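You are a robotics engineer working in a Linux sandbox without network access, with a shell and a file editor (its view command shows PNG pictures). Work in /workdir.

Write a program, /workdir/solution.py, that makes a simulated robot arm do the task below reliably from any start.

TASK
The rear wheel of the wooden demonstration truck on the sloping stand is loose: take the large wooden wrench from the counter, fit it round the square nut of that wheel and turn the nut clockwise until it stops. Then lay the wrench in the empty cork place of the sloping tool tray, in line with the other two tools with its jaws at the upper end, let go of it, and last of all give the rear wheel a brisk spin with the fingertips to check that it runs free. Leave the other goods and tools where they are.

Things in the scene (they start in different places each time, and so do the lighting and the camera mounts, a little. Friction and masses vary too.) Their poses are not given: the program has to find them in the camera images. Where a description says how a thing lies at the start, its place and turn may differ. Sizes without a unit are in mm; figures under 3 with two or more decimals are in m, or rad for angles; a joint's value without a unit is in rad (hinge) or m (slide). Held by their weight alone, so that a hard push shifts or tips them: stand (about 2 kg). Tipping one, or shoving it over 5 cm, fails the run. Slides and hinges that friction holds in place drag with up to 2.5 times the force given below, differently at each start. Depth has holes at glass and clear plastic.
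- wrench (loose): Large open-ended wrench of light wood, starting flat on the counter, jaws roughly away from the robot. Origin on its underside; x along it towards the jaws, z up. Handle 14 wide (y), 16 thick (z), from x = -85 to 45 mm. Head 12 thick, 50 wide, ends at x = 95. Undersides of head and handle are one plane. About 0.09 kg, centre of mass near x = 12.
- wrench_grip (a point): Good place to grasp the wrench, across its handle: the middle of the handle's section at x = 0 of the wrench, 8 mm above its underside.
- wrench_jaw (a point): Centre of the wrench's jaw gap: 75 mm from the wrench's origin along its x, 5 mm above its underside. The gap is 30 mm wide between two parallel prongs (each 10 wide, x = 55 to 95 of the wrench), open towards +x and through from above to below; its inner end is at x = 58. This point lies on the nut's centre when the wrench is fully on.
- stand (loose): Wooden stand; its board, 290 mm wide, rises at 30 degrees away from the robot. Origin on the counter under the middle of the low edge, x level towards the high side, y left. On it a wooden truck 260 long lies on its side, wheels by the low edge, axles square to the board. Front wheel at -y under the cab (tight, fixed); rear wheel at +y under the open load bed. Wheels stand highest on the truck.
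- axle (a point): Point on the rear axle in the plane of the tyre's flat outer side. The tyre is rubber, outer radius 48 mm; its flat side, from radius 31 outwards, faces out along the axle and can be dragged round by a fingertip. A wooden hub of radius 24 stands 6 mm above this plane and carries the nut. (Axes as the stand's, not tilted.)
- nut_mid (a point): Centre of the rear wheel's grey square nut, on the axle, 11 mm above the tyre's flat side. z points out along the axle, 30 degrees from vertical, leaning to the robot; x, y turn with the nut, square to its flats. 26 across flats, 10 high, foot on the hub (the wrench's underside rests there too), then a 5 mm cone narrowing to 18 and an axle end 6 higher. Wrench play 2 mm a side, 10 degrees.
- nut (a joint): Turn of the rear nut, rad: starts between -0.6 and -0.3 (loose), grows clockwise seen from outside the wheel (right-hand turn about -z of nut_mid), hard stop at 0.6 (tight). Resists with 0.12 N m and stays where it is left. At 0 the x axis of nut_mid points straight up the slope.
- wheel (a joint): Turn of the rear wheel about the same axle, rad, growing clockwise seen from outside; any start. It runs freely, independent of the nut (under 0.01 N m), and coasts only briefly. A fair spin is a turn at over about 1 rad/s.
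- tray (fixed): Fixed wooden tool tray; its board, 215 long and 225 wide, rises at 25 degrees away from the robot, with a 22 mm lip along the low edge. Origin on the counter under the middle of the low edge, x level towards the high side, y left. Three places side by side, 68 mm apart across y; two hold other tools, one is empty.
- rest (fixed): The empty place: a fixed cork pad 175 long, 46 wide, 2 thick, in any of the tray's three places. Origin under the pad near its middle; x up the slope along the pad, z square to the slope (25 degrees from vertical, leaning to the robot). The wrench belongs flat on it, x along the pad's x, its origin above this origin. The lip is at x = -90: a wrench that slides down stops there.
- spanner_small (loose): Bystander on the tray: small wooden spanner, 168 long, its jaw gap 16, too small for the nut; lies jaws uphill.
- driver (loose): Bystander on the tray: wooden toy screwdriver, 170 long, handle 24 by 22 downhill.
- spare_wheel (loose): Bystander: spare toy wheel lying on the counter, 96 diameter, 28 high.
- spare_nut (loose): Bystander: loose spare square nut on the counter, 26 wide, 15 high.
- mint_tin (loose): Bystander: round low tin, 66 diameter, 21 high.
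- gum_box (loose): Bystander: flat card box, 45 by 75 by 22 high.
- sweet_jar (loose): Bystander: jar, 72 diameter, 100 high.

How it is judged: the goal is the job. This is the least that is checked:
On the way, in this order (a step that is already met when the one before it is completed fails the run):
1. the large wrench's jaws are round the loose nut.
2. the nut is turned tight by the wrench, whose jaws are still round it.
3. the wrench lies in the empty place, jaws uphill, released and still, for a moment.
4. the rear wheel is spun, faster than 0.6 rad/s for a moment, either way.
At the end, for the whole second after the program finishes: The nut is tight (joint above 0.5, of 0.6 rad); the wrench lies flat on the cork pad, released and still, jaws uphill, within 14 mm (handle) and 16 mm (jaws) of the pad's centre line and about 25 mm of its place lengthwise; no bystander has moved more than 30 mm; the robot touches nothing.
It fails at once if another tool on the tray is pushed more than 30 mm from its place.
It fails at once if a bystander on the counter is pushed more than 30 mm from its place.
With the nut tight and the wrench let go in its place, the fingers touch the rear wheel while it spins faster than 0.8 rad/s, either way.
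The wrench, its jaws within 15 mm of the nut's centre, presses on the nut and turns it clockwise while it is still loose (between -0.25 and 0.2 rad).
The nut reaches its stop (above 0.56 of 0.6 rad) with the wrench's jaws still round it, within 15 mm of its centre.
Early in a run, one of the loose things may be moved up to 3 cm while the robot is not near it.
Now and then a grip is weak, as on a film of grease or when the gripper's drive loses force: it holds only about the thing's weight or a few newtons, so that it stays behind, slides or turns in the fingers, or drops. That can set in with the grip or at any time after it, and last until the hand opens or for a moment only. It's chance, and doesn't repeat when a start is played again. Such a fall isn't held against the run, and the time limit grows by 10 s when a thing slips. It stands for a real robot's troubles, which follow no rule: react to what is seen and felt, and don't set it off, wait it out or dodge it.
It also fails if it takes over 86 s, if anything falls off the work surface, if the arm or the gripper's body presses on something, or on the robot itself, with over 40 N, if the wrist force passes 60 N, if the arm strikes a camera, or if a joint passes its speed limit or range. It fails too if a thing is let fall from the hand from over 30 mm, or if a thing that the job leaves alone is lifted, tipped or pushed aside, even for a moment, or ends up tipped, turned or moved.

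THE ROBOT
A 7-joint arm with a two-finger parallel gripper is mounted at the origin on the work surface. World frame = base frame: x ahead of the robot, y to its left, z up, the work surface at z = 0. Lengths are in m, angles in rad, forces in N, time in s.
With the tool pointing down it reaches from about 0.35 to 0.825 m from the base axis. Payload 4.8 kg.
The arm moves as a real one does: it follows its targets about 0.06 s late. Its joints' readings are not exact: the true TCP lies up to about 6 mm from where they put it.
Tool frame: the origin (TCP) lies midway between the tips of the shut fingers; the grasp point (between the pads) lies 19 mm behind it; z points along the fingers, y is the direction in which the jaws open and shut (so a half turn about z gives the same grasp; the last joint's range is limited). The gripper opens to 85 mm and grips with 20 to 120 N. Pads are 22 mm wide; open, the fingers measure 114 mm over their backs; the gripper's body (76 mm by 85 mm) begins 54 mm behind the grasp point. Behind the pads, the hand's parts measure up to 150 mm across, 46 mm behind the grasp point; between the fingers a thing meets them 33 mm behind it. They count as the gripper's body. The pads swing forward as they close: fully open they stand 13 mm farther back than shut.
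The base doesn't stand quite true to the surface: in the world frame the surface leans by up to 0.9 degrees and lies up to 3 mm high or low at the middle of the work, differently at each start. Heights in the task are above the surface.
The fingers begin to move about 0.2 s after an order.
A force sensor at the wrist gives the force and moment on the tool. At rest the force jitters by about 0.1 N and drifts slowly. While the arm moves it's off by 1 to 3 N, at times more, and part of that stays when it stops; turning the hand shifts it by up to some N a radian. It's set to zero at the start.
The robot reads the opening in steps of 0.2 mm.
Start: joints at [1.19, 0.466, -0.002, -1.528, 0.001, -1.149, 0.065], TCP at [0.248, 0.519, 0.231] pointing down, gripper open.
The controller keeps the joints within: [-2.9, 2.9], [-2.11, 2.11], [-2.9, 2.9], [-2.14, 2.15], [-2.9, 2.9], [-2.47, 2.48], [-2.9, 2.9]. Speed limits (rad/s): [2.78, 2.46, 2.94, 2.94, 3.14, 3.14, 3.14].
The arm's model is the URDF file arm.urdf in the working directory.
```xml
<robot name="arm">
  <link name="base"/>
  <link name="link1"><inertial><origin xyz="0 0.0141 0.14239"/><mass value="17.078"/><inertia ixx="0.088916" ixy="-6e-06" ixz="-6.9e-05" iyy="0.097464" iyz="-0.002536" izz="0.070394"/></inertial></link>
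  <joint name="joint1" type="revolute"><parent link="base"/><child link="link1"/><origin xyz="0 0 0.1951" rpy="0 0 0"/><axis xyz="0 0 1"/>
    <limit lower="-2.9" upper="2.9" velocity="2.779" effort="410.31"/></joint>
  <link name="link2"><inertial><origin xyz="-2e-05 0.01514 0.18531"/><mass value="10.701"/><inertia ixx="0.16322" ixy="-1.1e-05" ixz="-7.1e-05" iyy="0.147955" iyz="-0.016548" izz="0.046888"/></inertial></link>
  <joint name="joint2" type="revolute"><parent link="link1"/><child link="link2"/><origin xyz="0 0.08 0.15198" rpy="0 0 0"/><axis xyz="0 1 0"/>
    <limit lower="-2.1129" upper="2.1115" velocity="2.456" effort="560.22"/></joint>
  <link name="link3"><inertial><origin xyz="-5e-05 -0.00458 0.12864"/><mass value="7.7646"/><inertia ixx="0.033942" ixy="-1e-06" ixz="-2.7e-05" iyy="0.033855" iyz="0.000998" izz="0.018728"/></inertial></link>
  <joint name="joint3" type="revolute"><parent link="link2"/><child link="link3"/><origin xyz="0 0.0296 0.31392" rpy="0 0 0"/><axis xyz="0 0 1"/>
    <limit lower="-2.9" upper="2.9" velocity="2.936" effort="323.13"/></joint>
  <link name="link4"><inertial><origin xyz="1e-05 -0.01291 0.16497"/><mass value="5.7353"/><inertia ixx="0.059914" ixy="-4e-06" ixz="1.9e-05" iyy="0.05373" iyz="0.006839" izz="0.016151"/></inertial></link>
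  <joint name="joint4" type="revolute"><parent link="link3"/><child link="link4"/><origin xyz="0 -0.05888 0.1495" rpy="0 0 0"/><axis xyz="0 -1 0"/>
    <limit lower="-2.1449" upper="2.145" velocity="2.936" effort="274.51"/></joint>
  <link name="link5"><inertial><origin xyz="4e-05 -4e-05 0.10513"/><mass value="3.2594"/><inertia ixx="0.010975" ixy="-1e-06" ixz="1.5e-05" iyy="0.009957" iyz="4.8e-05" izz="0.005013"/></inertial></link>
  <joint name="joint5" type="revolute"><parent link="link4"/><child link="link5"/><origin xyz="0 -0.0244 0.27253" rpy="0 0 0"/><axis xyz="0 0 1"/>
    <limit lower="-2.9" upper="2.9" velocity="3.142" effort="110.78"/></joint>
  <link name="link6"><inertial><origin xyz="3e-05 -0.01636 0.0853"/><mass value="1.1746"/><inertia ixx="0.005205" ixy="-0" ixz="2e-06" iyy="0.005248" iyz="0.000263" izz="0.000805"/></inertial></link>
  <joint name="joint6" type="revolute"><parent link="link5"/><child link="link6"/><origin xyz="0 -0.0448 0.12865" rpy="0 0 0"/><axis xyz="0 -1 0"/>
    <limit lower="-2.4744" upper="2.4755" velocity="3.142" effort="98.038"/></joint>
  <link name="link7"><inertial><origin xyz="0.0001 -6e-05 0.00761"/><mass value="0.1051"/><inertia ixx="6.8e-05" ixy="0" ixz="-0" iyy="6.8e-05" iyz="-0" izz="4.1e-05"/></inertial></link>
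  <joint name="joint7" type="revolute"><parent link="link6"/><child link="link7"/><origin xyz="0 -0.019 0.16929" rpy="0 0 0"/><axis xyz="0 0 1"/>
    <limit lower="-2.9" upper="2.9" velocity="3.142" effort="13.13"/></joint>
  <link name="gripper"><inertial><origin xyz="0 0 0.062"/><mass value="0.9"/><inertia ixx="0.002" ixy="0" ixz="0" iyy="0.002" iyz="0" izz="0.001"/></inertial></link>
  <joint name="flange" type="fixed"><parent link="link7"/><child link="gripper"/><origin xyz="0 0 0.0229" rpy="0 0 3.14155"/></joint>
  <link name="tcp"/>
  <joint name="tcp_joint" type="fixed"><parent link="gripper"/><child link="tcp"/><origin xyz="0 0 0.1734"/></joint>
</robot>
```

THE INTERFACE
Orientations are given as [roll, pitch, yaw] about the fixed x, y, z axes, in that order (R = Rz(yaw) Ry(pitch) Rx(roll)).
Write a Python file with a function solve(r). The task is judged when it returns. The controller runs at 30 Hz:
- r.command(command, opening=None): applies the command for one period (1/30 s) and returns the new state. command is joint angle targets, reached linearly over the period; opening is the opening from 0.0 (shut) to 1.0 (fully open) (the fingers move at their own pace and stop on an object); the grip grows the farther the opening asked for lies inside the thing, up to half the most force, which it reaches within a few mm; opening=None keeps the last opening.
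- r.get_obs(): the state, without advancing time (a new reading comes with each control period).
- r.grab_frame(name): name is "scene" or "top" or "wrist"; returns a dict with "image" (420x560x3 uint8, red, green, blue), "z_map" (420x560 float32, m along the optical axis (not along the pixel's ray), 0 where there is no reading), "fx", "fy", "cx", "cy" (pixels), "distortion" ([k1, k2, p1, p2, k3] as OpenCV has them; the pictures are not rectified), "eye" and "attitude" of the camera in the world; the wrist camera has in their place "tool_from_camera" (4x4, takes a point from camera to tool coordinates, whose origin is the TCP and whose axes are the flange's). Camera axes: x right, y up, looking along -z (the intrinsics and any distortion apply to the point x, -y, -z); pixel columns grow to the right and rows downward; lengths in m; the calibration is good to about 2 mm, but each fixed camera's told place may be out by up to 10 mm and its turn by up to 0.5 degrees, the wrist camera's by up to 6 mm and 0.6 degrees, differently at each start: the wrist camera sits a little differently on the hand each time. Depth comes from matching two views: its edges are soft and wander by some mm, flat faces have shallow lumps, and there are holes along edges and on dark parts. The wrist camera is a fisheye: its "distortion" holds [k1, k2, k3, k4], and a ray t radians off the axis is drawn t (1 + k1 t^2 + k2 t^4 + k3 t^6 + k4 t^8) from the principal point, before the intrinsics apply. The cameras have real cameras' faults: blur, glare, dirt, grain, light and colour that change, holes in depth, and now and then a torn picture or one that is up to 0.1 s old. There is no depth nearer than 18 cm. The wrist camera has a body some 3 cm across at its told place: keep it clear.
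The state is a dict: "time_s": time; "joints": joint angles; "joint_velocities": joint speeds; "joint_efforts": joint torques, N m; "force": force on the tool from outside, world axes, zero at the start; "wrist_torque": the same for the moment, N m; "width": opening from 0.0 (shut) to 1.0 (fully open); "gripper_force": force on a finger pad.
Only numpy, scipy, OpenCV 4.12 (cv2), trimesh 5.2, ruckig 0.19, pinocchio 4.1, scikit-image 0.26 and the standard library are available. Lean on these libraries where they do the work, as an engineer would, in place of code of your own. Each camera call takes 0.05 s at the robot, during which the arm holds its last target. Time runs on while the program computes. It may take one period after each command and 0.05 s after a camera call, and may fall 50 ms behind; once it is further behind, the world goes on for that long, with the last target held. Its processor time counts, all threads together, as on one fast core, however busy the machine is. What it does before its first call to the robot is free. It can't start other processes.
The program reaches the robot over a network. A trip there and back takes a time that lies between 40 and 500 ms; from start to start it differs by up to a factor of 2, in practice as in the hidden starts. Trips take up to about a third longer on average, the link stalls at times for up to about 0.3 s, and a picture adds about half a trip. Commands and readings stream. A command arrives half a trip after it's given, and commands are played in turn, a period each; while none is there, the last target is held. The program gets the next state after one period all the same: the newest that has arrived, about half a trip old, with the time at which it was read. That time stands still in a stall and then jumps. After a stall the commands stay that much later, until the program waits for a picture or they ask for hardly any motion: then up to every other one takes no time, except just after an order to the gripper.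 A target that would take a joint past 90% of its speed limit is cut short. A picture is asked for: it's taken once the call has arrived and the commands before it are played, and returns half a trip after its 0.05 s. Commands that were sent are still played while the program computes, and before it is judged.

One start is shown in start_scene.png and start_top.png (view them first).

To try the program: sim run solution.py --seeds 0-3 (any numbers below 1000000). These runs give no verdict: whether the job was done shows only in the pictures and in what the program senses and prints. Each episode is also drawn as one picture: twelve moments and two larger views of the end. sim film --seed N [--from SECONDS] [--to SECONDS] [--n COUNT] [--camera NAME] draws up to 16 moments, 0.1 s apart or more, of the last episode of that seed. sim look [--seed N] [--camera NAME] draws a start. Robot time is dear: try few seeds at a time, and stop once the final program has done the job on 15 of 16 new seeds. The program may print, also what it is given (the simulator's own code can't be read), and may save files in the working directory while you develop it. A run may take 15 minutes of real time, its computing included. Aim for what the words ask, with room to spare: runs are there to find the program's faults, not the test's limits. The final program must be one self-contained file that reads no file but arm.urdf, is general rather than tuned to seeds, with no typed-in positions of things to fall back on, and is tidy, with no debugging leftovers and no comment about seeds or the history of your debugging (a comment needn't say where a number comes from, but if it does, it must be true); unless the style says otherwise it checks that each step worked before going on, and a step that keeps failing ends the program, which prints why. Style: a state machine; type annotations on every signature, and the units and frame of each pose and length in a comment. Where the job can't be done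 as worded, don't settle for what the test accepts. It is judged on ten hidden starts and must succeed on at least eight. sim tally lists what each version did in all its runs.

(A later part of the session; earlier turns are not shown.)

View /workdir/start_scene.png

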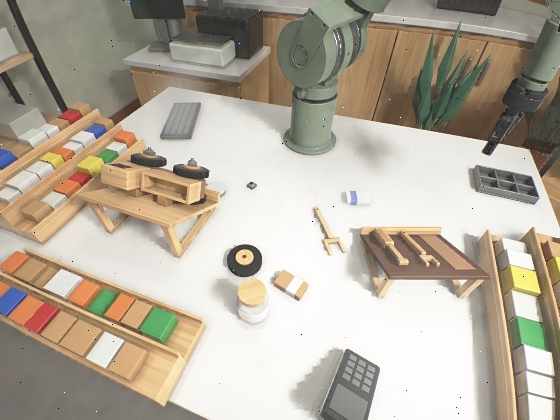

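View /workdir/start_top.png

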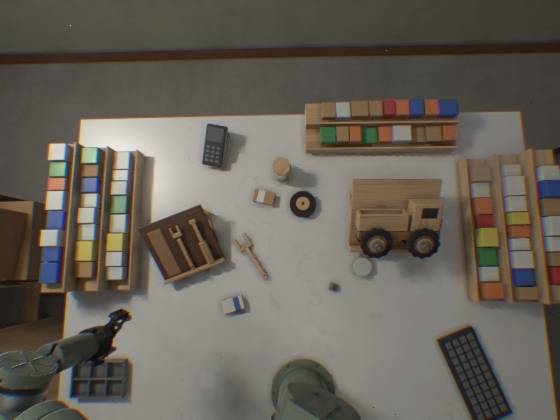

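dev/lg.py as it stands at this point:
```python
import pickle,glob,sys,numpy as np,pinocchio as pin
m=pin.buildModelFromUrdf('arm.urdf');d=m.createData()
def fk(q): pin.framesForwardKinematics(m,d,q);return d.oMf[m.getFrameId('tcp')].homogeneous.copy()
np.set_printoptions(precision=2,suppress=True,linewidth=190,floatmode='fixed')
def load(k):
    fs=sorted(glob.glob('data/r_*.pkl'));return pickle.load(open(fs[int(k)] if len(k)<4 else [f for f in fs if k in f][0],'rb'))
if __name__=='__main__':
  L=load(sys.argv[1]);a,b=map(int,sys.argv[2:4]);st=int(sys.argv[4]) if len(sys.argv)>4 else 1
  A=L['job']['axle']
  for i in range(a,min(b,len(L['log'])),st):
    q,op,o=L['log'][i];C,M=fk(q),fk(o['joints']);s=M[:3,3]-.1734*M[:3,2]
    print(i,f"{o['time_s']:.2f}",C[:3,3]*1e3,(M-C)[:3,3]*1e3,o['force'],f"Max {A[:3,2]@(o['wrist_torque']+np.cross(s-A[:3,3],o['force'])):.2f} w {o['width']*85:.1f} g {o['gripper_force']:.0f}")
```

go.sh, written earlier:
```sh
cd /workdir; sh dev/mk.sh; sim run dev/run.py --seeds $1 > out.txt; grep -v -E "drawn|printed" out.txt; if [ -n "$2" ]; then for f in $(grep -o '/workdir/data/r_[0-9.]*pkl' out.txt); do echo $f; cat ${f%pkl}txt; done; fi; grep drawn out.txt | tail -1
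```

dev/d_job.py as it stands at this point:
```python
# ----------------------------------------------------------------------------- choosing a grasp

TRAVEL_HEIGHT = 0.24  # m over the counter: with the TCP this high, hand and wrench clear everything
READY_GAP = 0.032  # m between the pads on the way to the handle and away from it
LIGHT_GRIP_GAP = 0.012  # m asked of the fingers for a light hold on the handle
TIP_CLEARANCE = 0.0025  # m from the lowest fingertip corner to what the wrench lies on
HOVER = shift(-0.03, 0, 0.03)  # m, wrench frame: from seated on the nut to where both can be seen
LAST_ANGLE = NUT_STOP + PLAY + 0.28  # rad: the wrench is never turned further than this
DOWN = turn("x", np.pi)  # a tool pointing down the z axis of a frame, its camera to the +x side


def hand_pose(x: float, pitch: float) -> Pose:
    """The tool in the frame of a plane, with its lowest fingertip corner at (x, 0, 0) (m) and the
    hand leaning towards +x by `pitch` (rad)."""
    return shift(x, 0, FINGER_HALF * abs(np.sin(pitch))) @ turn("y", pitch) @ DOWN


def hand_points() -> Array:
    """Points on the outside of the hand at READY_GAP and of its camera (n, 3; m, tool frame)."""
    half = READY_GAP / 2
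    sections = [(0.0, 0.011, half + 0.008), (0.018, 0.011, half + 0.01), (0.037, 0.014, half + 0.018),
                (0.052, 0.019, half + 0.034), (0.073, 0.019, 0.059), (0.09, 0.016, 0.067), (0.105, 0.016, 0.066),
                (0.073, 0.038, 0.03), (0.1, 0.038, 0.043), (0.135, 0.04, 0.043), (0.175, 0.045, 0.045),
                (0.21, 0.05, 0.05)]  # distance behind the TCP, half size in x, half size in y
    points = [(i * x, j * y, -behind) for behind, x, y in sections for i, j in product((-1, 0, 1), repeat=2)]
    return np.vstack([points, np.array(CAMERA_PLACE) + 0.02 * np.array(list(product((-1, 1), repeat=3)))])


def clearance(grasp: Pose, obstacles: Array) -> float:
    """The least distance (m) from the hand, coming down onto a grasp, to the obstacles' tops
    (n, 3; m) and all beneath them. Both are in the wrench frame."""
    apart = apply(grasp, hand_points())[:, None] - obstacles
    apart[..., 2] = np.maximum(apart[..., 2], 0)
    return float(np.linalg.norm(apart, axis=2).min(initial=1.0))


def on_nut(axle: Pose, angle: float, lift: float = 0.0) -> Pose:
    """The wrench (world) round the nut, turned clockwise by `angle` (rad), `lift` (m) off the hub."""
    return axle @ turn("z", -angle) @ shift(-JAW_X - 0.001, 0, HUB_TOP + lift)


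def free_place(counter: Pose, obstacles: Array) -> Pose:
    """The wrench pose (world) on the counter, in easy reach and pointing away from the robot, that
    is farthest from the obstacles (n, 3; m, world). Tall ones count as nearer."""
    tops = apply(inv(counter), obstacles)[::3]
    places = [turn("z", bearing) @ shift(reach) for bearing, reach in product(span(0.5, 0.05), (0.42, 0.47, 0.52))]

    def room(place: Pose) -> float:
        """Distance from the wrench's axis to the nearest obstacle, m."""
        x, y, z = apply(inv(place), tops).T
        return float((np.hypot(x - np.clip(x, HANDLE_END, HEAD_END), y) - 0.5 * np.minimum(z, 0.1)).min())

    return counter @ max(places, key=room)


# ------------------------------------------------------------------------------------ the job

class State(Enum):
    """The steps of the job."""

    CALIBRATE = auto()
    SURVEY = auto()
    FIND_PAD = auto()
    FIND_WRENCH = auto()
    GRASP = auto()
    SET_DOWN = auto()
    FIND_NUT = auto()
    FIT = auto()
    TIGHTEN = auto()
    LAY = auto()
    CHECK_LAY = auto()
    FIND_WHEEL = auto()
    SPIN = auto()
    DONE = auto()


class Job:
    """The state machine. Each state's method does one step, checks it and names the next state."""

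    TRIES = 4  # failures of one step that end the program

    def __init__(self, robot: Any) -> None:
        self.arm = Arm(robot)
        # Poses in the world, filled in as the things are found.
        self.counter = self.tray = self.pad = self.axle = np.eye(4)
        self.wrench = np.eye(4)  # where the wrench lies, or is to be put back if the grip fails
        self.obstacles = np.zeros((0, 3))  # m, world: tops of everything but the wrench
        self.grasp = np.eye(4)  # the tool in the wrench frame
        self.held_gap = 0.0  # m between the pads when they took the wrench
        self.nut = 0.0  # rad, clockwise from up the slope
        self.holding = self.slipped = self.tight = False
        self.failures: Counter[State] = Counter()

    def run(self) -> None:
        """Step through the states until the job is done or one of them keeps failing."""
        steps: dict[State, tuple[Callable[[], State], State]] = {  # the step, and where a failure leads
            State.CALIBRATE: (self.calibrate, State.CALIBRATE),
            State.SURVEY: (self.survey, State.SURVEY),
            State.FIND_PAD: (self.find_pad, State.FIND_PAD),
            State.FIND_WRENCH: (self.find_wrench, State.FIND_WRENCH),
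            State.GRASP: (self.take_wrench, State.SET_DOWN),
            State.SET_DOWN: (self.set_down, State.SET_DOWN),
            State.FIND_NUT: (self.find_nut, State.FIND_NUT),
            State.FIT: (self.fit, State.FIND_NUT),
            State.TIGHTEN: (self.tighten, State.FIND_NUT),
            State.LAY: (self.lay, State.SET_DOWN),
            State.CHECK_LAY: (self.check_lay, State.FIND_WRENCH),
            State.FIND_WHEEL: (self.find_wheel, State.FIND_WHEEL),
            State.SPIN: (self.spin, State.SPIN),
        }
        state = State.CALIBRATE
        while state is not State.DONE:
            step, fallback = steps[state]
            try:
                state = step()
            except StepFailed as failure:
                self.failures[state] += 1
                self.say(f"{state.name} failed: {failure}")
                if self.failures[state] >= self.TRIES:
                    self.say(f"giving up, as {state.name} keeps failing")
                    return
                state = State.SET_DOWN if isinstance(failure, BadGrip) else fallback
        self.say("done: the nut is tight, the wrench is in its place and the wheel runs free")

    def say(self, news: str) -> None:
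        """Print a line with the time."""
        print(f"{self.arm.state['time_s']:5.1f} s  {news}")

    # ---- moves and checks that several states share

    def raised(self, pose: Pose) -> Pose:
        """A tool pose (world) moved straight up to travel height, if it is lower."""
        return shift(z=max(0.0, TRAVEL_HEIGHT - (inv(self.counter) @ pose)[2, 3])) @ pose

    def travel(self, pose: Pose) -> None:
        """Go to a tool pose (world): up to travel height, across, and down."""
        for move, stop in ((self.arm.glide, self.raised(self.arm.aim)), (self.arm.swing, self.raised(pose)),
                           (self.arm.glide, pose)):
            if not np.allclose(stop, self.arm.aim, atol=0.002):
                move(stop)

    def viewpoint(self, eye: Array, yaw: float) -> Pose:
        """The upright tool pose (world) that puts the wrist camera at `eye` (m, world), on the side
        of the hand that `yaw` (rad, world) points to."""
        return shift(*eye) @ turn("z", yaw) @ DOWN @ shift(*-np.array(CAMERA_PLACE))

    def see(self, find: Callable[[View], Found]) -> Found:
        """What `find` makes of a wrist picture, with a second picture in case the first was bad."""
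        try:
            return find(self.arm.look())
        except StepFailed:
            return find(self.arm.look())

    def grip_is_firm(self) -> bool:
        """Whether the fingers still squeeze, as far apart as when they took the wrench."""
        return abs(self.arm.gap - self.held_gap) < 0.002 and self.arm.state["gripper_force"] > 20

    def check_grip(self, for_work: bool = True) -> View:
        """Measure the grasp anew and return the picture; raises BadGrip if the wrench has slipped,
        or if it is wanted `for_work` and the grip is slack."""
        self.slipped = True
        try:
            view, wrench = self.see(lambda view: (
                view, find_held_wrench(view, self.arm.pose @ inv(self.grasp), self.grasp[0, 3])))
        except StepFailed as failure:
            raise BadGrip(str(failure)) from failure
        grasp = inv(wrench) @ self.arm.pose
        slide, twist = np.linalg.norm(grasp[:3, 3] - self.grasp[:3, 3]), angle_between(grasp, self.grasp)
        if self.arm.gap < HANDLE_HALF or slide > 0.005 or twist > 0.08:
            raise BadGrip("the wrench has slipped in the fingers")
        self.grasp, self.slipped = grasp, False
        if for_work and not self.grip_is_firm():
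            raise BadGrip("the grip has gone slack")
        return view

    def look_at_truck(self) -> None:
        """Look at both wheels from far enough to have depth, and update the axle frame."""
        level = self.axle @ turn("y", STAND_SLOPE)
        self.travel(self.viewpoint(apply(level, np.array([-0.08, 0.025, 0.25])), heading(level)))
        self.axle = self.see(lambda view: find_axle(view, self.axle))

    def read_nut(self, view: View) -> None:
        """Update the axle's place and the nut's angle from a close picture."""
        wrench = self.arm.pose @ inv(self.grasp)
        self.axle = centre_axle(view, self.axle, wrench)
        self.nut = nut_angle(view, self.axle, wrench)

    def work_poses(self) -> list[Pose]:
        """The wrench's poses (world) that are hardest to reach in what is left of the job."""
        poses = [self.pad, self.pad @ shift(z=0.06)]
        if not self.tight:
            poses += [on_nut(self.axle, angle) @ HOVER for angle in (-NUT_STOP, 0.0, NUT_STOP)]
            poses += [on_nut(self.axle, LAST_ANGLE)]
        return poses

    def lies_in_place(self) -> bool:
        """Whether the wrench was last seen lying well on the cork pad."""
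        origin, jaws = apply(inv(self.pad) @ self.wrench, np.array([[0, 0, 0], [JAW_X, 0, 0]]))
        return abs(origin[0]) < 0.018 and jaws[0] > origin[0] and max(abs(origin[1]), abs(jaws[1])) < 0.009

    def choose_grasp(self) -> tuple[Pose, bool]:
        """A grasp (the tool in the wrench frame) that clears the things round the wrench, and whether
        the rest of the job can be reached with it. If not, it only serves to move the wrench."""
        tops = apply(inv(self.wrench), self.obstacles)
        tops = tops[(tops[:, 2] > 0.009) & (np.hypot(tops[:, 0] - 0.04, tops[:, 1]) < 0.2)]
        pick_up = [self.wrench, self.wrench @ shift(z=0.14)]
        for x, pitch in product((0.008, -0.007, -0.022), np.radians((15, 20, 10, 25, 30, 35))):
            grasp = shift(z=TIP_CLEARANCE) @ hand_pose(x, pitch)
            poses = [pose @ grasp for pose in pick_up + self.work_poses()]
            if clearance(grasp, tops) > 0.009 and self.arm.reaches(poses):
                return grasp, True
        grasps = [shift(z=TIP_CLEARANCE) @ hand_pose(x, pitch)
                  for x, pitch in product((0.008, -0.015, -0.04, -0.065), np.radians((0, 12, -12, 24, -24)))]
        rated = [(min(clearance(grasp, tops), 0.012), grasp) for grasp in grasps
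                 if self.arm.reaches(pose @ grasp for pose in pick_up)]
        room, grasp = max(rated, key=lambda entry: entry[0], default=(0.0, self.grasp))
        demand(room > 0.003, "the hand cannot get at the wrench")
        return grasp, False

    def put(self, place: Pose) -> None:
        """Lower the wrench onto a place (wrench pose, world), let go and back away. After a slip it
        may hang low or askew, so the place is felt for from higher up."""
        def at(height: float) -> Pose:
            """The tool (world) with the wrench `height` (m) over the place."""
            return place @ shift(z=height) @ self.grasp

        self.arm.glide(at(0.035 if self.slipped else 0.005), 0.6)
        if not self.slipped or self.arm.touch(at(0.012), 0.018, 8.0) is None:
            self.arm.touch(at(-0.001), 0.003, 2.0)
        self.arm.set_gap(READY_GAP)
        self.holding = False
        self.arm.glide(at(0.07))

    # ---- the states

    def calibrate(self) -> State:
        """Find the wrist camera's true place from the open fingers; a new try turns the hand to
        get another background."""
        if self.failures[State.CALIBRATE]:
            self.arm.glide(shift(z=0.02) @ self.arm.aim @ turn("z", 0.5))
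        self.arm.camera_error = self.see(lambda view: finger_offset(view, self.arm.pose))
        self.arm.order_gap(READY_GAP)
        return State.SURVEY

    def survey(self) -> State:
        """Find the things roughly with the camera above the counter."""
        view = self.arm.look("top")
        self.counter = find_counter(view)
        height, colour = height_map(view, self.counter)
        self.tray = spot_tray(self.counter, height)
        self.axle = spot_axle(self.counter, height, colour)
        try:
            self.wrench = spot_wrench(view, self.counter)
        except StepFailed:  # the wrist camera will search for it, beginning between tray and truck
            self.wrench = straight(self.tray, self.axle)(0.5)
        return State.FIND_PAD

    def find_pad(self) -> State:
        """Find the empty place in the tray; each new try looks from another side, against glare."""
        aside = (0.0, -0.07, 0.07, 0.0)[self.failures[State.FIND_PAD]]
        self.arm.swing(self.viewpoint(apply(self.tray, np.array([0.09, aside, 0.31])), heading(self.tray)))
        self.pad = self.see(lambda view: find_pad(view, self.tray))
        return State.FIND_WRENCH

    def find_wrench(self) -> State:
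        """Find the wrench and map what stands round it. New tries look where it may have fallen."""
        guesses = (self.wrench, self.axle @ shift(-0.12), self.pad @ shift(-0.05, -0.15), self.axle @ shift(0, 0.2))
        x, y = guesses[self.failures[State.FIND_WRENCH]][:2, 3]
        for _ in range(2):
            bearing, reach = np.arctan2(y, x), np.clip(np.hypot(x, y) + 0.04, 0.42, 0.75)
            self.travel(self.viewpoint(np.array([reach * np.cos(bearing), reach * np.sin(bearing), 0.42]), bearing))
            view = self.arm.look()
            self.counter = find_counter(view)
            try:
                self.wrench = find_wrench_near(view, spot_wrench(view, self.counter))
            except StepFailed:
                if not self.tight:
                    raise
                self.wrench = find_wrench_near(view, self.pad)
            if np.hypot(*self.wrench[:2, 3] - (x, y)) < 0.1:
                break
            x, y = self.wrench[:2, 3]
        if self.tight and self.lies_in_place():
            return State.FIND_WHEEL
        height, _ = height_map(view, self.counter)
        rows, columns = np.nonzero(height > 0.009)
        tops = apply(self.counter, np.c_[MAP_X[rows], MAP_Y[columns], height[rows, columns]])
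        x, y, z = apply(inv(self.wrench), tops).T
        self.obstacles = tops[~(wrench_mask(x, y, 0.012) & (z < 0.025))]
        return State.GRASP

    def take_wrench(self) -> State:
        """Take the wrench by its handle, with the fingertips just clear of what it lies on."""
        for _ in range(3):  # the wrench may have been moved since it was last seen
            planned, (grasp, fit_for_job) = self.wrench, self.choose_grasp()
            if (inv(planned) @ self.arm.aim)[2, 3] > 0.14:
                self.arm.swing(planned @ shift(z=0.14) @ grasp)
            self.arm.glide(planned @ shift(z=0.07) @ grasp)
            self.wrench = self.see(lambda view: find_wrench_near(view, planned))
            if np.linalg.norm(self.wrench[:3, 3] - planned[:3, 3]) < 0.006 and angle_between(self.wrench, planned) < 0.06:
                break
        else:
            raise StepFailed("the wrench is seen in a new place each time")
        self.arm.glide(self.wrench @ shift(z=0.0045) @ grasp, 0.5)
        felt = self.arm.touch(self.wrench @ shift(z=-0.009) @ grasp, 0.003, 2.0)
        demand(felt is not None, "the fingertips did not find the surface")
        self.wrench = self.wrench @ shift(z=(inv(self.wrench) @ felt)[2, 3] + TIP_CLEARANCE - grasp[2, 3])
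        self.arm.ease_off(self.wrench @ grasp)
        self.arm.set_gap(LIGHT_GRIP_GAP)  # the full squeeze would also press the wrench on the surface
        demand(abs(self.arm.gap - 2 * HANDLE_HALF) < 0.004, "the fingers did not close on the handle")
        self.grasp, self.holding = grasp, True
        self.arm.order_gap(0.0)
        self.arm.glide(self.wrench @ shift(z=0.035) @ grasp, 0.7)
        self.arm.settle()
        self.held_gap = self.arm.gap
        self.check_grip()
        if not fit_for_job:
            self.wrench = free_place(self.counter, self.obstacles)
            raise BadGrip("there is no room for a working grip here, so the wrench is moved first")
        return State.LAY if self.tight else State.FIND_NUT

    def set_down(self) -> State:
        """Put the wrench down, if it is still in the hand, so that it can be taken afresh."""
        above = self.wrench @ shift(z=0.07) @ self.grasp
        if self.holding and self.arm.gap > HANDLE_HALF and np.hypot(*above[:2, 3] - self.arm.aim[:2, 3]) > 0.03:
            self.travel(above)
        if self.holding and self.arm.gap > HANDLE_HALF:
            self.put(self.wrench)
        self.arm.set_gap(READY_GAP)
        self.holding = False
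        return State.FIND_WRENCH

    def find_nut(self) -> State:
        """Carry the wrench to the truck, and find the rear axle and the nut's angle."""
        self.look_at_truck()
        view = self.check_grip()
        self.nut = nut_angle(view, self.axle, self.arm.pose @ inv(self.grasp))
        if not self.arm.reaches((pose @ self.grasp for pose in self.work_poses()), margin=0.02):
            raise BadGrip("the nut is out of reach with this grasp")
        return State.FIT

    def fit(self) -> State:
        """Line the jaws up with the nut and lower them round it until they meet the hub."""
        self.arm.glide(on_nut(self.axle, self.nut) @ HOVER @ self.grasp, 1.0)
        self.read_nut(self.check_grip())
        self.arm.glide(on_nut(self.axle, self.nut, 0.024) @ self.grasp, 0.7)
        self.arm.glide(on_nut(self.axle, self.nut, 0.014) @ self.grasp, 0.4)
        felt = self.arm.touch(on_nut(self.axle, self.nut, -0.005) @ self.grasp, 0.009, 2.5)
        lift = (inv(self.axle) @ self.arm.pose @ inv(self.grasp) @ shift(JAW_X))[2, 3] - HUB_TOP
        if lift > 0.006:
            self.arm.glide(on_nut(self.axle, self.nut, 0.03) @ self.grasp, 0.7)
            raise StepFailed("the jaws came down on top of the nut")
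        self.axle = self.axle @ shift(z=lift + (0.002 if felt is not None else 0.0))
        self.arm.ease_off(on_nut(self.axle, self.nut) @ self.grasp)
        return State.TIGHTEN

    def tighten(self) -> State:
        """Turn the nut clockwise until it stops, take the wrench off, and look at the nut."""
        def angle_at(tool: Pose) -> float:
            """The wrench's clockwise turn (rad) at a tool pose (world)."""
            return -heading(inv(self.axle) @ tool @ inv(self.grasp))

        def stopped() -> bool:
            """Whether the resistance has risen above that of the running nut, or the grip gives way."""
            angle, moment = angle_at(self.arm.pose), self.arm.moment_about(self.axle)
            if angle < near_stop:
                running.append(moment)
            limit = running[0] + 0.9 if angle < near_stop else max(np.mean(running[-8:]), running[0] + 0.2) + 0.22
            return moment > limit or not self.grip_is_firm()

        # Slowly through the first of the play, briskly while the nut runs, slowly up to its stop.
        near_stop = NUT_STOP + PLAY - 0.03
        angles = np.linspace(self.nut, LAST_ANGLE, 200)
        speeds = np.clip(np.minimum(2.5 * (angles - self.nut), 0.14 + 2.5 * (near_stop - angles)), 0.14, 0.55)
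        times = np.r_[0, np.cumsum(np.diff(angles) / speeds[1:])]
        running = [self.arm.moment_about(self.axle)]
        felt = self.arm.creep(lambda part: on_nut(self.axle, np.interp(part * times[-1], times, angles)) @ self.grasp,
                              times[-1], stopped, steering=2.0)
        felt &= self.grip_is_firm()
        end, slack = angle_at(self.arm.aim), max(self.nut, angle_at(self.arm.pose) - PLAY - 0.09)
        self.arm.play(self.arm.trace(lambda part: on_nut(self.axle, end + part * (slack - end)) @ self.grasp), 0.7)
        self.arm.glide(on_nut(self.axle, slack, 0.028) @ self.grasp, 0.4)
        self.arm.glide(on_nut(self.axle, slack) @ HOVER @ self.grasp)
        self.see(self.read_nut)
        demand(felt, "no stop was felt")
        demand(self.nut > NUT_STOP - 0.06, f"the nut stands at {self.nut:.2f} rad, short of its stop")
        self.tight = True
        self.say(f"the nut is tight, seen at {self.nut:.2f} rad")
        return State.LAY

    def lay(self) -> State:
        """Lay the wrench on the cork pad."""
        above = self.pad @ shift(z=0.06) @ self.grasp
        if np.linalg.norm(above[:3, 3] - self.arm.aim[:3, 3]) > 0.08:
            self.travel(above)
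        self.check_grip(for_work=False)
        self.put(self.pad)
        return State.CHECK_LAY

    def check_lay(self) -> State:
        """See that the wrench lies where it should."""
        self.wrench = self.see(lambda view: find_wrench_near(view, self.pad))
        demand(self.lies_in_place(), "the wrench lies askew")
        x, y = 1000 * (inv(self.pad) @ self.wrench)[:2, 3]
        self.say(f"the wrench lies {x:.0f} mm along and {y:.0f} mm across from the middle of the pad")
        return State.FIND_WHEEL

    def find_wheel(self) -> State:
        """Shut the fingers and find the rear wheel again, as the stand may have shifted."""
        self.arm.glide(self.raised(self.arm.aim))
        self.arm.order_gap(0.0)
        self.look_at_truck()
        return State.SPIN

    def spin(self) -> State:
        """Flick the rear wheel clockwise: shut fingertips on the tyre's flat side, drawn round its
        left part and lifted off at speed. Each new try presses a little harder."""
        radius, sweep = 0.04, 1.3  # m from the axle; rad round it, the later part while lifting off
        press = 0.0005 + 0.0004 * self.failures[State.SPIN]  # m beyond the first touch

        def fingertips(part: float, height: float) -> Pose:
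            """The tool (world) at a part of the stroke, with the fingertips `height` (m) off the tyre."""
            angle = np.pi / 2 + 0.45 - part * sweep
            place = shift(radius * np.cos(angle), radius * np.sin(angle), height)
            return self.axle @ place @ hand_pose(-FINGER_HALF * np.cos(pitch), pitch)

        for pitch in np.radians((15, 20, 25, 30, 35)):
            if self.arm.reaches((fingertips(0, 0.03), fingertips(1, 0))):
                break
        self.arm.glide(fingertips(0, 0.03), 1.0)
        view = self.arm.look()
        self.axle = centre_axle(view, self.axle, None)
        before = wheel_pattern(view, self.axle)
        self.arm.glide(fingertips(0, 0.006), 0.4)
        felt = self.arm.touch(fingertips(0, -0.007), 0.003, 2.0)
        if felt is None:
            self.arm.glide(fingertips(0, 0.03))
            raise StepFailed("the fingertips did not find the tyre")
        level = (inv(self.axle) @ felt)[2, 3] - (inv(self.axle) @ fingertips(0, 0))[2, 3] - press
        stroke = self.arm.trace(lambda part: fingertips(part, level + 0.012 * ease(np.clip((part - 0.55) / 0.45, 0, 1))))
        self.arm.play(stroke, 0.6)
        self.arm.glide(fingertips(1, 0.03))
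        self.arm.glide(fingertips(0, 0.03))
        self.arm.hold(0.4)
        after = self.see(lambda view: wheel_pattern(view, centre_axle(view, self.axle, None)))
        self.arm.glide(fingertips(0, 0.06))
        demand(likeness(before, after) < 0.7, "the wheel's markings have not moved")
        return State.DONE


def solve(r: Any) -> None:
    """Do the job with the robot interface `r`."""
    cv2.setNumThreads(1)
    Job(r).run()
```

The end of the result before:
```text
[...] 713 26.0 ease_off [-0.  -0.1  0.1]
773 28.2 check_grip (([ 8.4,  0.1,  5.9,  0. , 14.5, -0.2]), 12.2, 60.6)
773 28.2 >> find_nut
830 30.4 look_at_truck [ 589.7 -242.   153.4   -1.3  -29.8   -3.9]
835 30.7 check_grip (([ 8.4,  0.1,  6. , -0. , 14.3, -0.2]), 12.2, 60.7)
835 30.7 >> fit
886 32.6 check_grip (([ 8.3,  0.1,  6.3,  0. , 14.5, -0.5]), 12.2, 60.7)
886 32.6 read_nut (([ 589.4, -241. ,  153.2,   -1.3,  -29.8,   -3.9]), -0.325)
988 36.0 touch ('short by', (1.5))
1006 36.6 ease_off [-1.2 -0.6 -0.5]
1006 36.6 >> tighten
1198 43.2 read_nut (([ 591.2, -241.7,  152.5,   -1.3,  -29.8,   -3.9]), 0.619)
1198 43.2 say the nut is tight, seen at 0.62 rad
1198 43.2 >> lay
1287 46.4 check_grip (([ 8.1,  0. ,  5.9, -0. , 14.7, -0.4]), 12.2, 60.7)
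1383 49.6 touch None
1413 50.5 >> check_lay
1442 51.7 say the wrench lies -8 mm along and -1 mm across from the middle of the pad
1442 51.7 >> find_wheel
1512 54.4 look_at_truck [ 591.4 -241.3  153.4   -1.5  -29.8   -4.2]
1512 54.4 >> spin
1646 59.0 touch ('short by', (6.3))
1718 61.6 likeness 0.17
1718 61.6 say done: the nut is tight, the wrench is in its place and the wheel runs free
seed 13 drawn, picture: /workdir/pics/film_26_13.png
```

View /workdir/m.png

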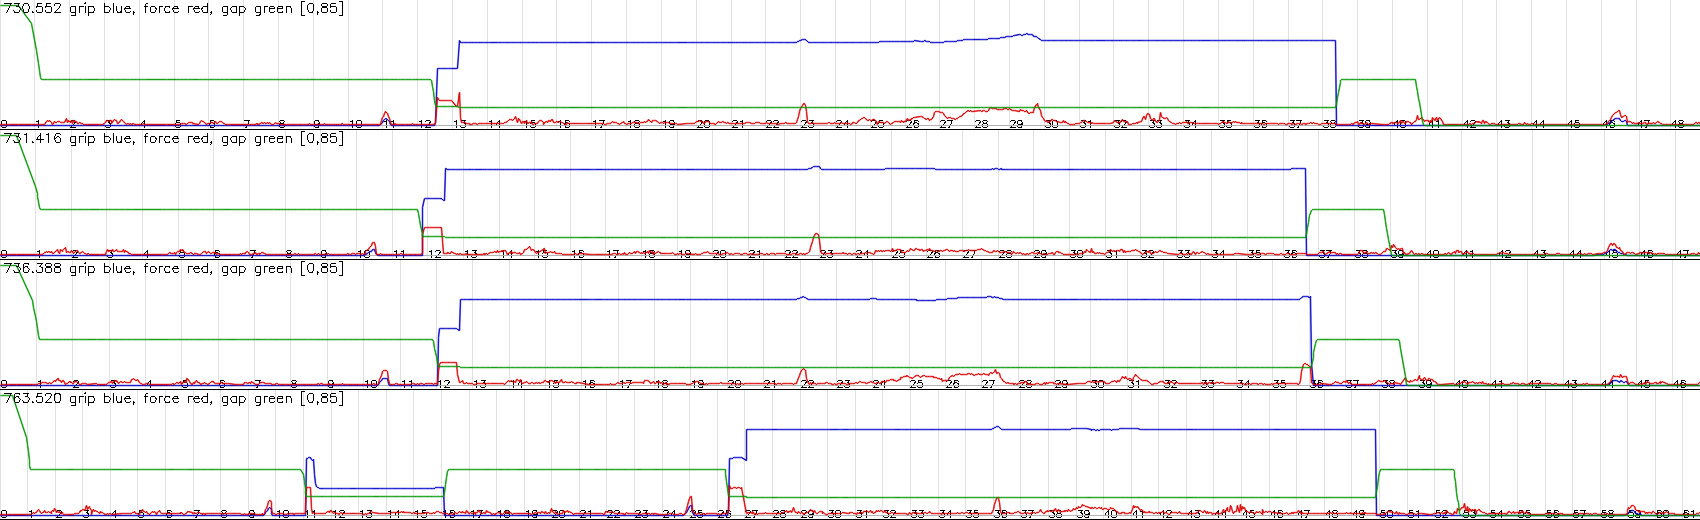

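```bash
cd /workdir; python3 dev/lg.py 730.5 620 830 7; sed -i 's/\["gripper_force"\] > 20/["gripper_force"] > 40/' dev/d_job.py
echo "dict(state='tighten',after=70,gap=13.8,ticks=9999)" > dev/fault.txt; sh dev/go.sh 14 v
echo "dict(state='find_nut',after=30,gap=14.6,ticks=25)" > dev/fault.txt; sh dev/go.sh 15 v
```

```text
620 23.53 [ 481.01 -226.88  135.70] [-0.17 -0.06  0.12] [-0.22 -0.02 -0.99] Max -0.07 w 12.2 g 59
627 23.77 [ 481.41 -225.49  135.16] [-0.53 -1.34  0.66] [-0.15 -0.30 -0.97] Max -0.03 w 12.2 g 59
634 24.01 [ 480.53 -223.74  134.48] [ 1.81 -1.29  1.03] [-0.03 -0.04 -0.83] Max -0.06 w 12.2 g 59
641 24.24 [ 479.31 -220.64  133.79] [ 1.24 -2.78  0.43] [-0.21 -0.23 -1.07] Max -0.04 w 12.2 g 59
648 24.48 [ 477.91 -214.81  132.83] [ 1.43 -5.27  0.76] [ 0.26 -0.31 -1.01] Max -0.04 w 12.2 g 59
655 24.70 [ 476.72 -206.29  131.71] [ 0.94 -8.44  1.19] [ 1.90 -2.79  0.33] Max 0.22 w 12.2 g 59
662 24.94 [ 476.78 -197.34  130.91] [-1.03 -9.04  1.23] [ 2.59 -1.52 -1.83] Max 0.22 w 12.2 g 59
669 25.18 [ 477.97 -188.42  130.64] [-2.41 -9.19  0.51] [ 1.41 -0.75 -1.05] Max 0.24 w 12.2 g 59
676 25.41 [ 480.05 -179.76  131.13] [-3.60 -9.00 -0.33] [ 0.51 -0.85  0.22] Max 0.26 w 12.2 g 59
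683 25.62 [ 482.97 -171.52  132.25] [-4.99 -9.48 -1.24] [ 0.15 -0.39  0.92] Max 0.27 w 12.2 g 59
690 25.87 [ 486.70 -163.80  134.00] [-5.89 -8.32 -2.21] [-0.28  1.16  1.47] Max 0.24 w 12.2 g 59
697 26.11 [ 491.20 -156.66  136.39] [-6.72 -7.38 -3.41] [-0.90  1.72  2.60] Max 0.28 w 12.2 g 59
704 26.27 [ 495.69 -151.03  139.06] [-8.37 -8.14 -5.07] [-1.85  2.09  4.59] Max 0.31 w 12.2 g 60
711 26.56 [ 498.21 -148.41  140.97] [-6.95 -5.38 -5.63] [-0.84  2.40  4.24] Max 0.31 w 12.2 g 60
718 26.81 [ 499.49 -147.03  142.40] [-3.24 -2.68 -3.87] [-1.71  1.76 -5.83] Max 0.33 w 12.2 g 59
725 27.03 [ 499.76 -145.85  142.54] [-0.50 -2.03 -0.58] [ 0.13 -0.54 -8.50] Max 0.35 w 12.2 g 59
732 27.27 [ 499.88 -144.73  142.01] [ 0.14 -1.85  0.77] [ 4.09 -1.42 -2.85] Max 0.30 w 12.2 g 59
739 27.51 [ 500.34 -143.66  141.57] [ 0.22 -1.55  1.52] [ 4.69 -1.55  0.25] Max 0.28 w 12.2 g 60
746 27.74 [ 501.23 -142.65  141.54] [-0.20 -1.42  0.79] [ 6.05 -1.40  6.69] Max 0.27 w 12.2 g 61
753 27.93 [ 502.37 -141.69  141.97] [-0.36 -1.48  0.68] [ 6.51 -0.78  7.02] Max 0.25 w 12.2 g 61
760 28.21 [ 503.09 -141.09  142.22] [ 0.45 -0.93  1.05] [4.88 0.14 8.23] Max 0.25 w 12.2 g 61
767 28.43 [ 504.20 -140.23  142.77] [ 0.08 -1.13  0.73] [7.11 0.21 9.29] Max 0.24 w 12.2 g 61
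774 28.67 [ 505.47 -139.44  143.48] [-0.67 -1.25  0.15] [6.31 1.36 8.59] Max 0.33 w 12.2 g 61
781 28.90 [ 506.75 -138.78  144.29] [-0.88 -0.87 -0.31] [7.09 0.96 8.91] Max 0.44 w 12.2 g 62
788 29.13 [ 508.28 -138.11  145.32] [-1.42 -0.64 -0.96] [6.44 2.02 8.10] Max 0.54 w 12.2 g 63
795 29.38 [ 507.63 -138.95  145.32] [ 0.24  1.08 -0.57] [4.29 4.39 8.35] Max 0.60 w 12.2 g 64
802 29.60 [ 499.10 -145.52  140.88] [9.63 8.24 4.16] [2.57 3.82 7.54] Max 0.75 w 12.2 g 64
809 29.84 [ 495.24 -149.39  138.92] [9.41 9.94 3.88] [ 4.72  4.17 10.59] Max 0.21 w 12.2 g 61
816 30.06 [ 492.99 -149.19  142.89] [ 2.85  3.09 -3.44] [2.72 0.73 0.44] Max 0.09 w 12.2 g 60
823 30.31 [ 484.76 -148.42  157.58] [  7.93  -0.64 -19.44] [ 2.72  0.95 -0.25] Max 0.08 w 12.2 g 60
seed 14: ran (78.69 s, 0.98 s of it while the program computed)
  peaks (forces smoothed over 0.04 s; joint_speed as a share of its limit): {'wrist_N': 18.52, 'joint_speed': 0.52}
     27.9 s  TIGHTEN failed: no stop was felt
     30.2 s  FIND_NUT failed: the grip has gone slack
     60.7 s  the nut is tight, seen at 0.61 rad
     68.0 s  the wrench lies -8 mm along and 1 mm across from the middle of the pad
     77.3 s  done: the nut is tight, the wrench is in its place and the wheel runs free
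    /workdir/data/r_1799219981.156.pkl
1 run
/workdir/data/r_1799219981.156.pkl
0 0.0 >> calibrate
10 0.5 >> survey
10 0.9 >> find_pad
58 2.8 >> find_wrench
101 4.6 >> take_wrench
101 4.6 choose_grasp (([ 8. ,  0. ,  5.3, -0. , 15. ,  0. ]), True, 48, ([461.8,  32.5,  -0.4,  -0.3,  -0.7,  12.8]), ([-2.7,  2.3, -2.7]))
260 10.1 touch ('short by', (6.8))
277 10.6 ease_off [-1.8  0.  -0.7]
333 12.7 check_grip (([ 6.3,  0.3,  6.5,  0. , 13.9, -0.1]), 12.0, 61.8)
333 12.7 >> find_nut
403 15.3 look_at_truck [ 541.8 -178.5  153.2    1.3  -30.5    6.1]
409 15.7 check_grip (([ 6.2,  0.5,  6.7,  0. , 14. , -0.2]), 12.0, 61.9)
409 15.7 >> fit
473 18.0 check_grip (([ 6.4,  0.3,  7.2, -0. , 14.2, -0.2]), 12.0, 61.9)
473 18.0 read_nut (([ 541.6, -178.2,  153.1,    1.3,  -30.5,    6.1]), -0.297)
578 21.5 touch ('short by', (3.6))
602 22.3 ease_off [-1.  -0.6 -0.5]
602 22.3 >> tighten
672 24.6 FAULT
759 27.9 read_nut (([ 544.8, -179.3,  155.6,    1.3,  -30.5,    6.1]), 0.403)
759 27.9 say TIGHTEN failed: no stop was felt
759 27.9 >> find_nut
809 29.8 look_at_truck [ 546.4 -178.9  153.3    1.1  -30.5    5.4]
815 30.2 say FIND_NUT failed: the grip has gone slack
815 30.2 >> set_down
956 34.9 touch ('short by', (0.2))
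986 35.9 >> find_wrench
1054 38.4 >> take_wrench
1054 38.4 choose_grasp (([ 8. ,  0. ,  5.3, -0. , 15. ,  0. ]), True, 49, ([462.5,  32.3,  -0.3,  -0.3,  -0.7,  12.8]), ([-2.7,  2.3, -2.7]))
1211 43.8 touch ('short by', (6.8))
1228 44.4 ease_off [-2.   0.1 -0.8]
1285 46.5 check_grip (([ 6.4,  0.3,  6.6,  0. , 13.8, -0.1]), 12.0, 61.8)
1285 46.5 >> find_nut
1355 49.1 look_at_truck [ 546.3 -179.   153.     1.1  -30.5    5.6]
1361 49.4 check_grip (([ 6.4,  0.4,  6.9,  0. , 13.9, -0.2]), 12.0, 61.8)
1361 49.4 >> fit
1402 51.0 check_grip (([ 6.5,  0.4,  7.3,  0. , 14. , -0.2]), 12.0, 61.9)
1402 51.0 read_nut (([ 546.9, -178.8,  153.4,    1.1,  -30.5,    5.6]), 0.41)
1498 54.2 touch ('short by', (3.5))
1515 54.8 ease_off [-1.4  0.3 -0.7]
1515 54.8 >> tighten
1688 60.7 read_nut (([ 547.2, -180.1,  154.1,    1.1,  -30.5,    5.6]), 0.609)
1688 60.7 say the nut is tight, seen at 0.61 rad
1688 60.7 >> lay
1773 63.8 check_grip (([ 6.2,  0.1,  7.1,  0. , 14.3, -0.5]), 12.0, 61.8)
1855 66.5 touch ('short by', (1.2))
1885 67.5 >> check_lay
1895 68.0 say the wrench lies -8 mm along and 1 mm across from the middle of the pad
1895 68.0 >> find_wheel
1957 70.4 look_at_truck [ 547.1 -179.7  153.1    0.9  -30.5    4.8]
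1957 70.4 >> spin
2083 74.8 touch ('short by', (7.4))
2154 77.3 likeness 0.1
2154 77.3 say done: the nut is tight, the wrench is in its place and the wheel runs free
seed 14 drawn, picture: /workdir/pics/film_27_14.png
seed 15: stopped at 86.00 s: out of time (86.0 s, 1.24 s of it while the program computed)
  peaks (forces smoothed over 0.04 s; joint_speed as a share of its limit): {'wrist_N': 18.92, 'joint_speed': 0.5}
     17.2 s  FIND_NUT failed: the wrench is not where the fingers took it
     46.3 s  the nut is tight, seen at 0.61 rad
     49.8 s  LAY failed: the wrench is not where the fingers took it
     78.3 s  CHECK_LAY failed: the wrench lies askew
    /workdir/data/r_1799220278.142.pkl
1 run
/workdir/data/r_1799220278.142.pkl
0 0.0 >> calibrate
10 0.5 >> survey
10 1.0 >> find_pad
56 2.8 >> find_wrench
91 4.3 >> take_wrench
91 4.3 choose_grasp (([ 8. ,  0. ,  5.3, -0. , 15. ,  0. ]), True, 52, ([458.9,  61.9,  -1.4,   0.7,  -0. ,  36.1]), ([ 0.9, -4.6, -5.1]))
269 10.4 touch ('short by', (6.7))
305 11.6 ease_off [-0.4 -0.5  0.3]
362 13.7 check_grip (([ 7.2,  0.4,  6.2, -0. , 14.3, -0.1]), 12.2, 60.8)
362 13.7 >> find_nut
392 14.7 FAULT
435 16.4 look_at_truck [ 462.8 -185.9  145.7   -1.3  -29.7   -7.9]
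448 17.2 say FIND_NUT failed: the wrench is not where the fingers took it
448 17.2 >> set_down
464 17.8 >> find_wrench
495 19.1 >> take_wrench
495 19.1 choose_grasp (([ 8. ,  0. ,  5.3, -0. , 15. ,  0. ]), True, 21, ([431.6, -24.6,  -2.2,   0.7,  -0. ,  21.3]), ([ 0.9, -4.6, -5.1]))
664 25.0 touch ('short by', (6.3))
682 25.6 ease_off [-2.6 -0.2 -0.2]
738 27.6 check_grip (([ 5.5,  0.4,  6.5, -0. , 14. , -0.1]), 12.0, 61.7)
738 27.6 >> find_nut
812 30.4 look_at_truck [ 462.6 -186.1  145.6   -1.3  -29.7   -7.9]
818 30.8 check_grip (([ 6.2,  0.3,  7.2, -0. , 13.6, -0.2]), 12.0, 61.8)
818 30.8 >> fit
895 33.6 check_grip (([ 5.9, -0.2,  7.4, -0.1, 14.2,  0.1]), 12.0, 61.8)
895 33.6 read_nut (([ 463.8, -186.2,  146.2,   -1.3,  -29.7,   -7.9]), -0.292)
1011 37.4 touch ('short by', (3.3))
1035 38.2 ease_off [-1.1 -0.5 -0.4]
1035 38.2 >> tighten
1268 46.3 read_nut (([ 464.9, -188.4,  147.3,   -1.3,  -29.7,   -7.9]), 0.609)
1268 46.3 say the nut is tight, seen at 0.61 rad
1268 46.3 >> lay
1364 49.8 say LAY failed: the wrench is not where the fingers took it
1364 49.8 >> set_down
1515 54.9 touch None
1654 59.5 touch ('short by', (0.8))
1685 60.5 >> find_wrench
1747 63.0 >> take_wrench
1747 63.0 choose_grasp (([ 8. ,  0. ,  5.3, -0. , 15. ,  0. ]), True, 19, ([430.3, -26.1,  -2.9,   0.8,   0. ,  21.4]), ([ 0.9, -4.6, -5.1]))
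1908 68.6 touch ('short by', (7.0))
1925 69.1 ease_off [-2.6  0.  -0.8]
1981 71.2 check_grip (([ 4.6,  0.4,  6.7, -0. , 13.5, -0.1]), 12.0, 61.7)
1981 71.2 >> lay
2069 74.3 check_grip (([ 4.6,  0.2,  7.3, -0. , 13.2, -0.5]), 12.0, 61.8)
2143 76.8 touch ('short by', (2.8))
2173 77.8 >> check_lay
2183 78.3 say CHECK_LAY failed: the wrench lies askew
2183 78.3 >> find_wrench
2232 80.4 >> take_wrench
2232 80.4 choose_grasp (([ 8. ,  0. ,  5.3, -0. , 15. ,  0. ]), True, 37, ([476.6, 362.5,  65.3,   3.9, -24.8,  11.5]), ([ 0.9, -4.6, -5.1]))
seed 15 drawn, picture: /workdir/pics/film_28_15.png
```

```bash
cd /workdir; echo None > dev/fault.txt; cat > dev/f.py <<'E'
import sys;sys.path.insert(0,'dev')
from lg import *
import cv2
L=load(sys.argv[1]);t0,t1=map(float,sys.argv[2:4]);tiles=[]
for f in L['fits']:
    fr=L['frames'][f['frame']];t=fr['obs']['time_s']
    if not t0<=t<=t1 or (len(sys.argv)>4 and sys.argv[4] not in f['who']):continue
    uv=f['uv'];c=(uv.min(0)+uv.max(0))/2;h=np.ptp(uv,axis=0).max()/2+20;S=200/h
    M=np.array([[S,0,200-S*c[0]],[0,S,200-S*c[1]]]);im=cv2.warpAffine(fr['f']['image'][...,::-1].copy(),M,(400,400),flags=cv2.INTER_CUBIC)
    for u in uv@M[:,:2].T+M[:,2]:cv2.circle(im,tuple(np.round(u*16).astype(int)),14,(0,255,0),-1,cv2.LINE_AA,4)
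    cv2.putText(im,f"{t:.1f} {f['who']} {f['share']:.2f}",(2,14),0,.5,(0,0,255));tiles.append(im)
tiles=tiles[:16];n=4;t=tiles+[tiles[0]*0]*(-len(tiles)%n);cv2.imwrite('m.png',np.vstack([np.hstack(t[i:i+n]) for i in range(0,len(t),n)]))
E
python3 dev/f.py 278.1 47 82 wrench
```

View /workdir/m.png

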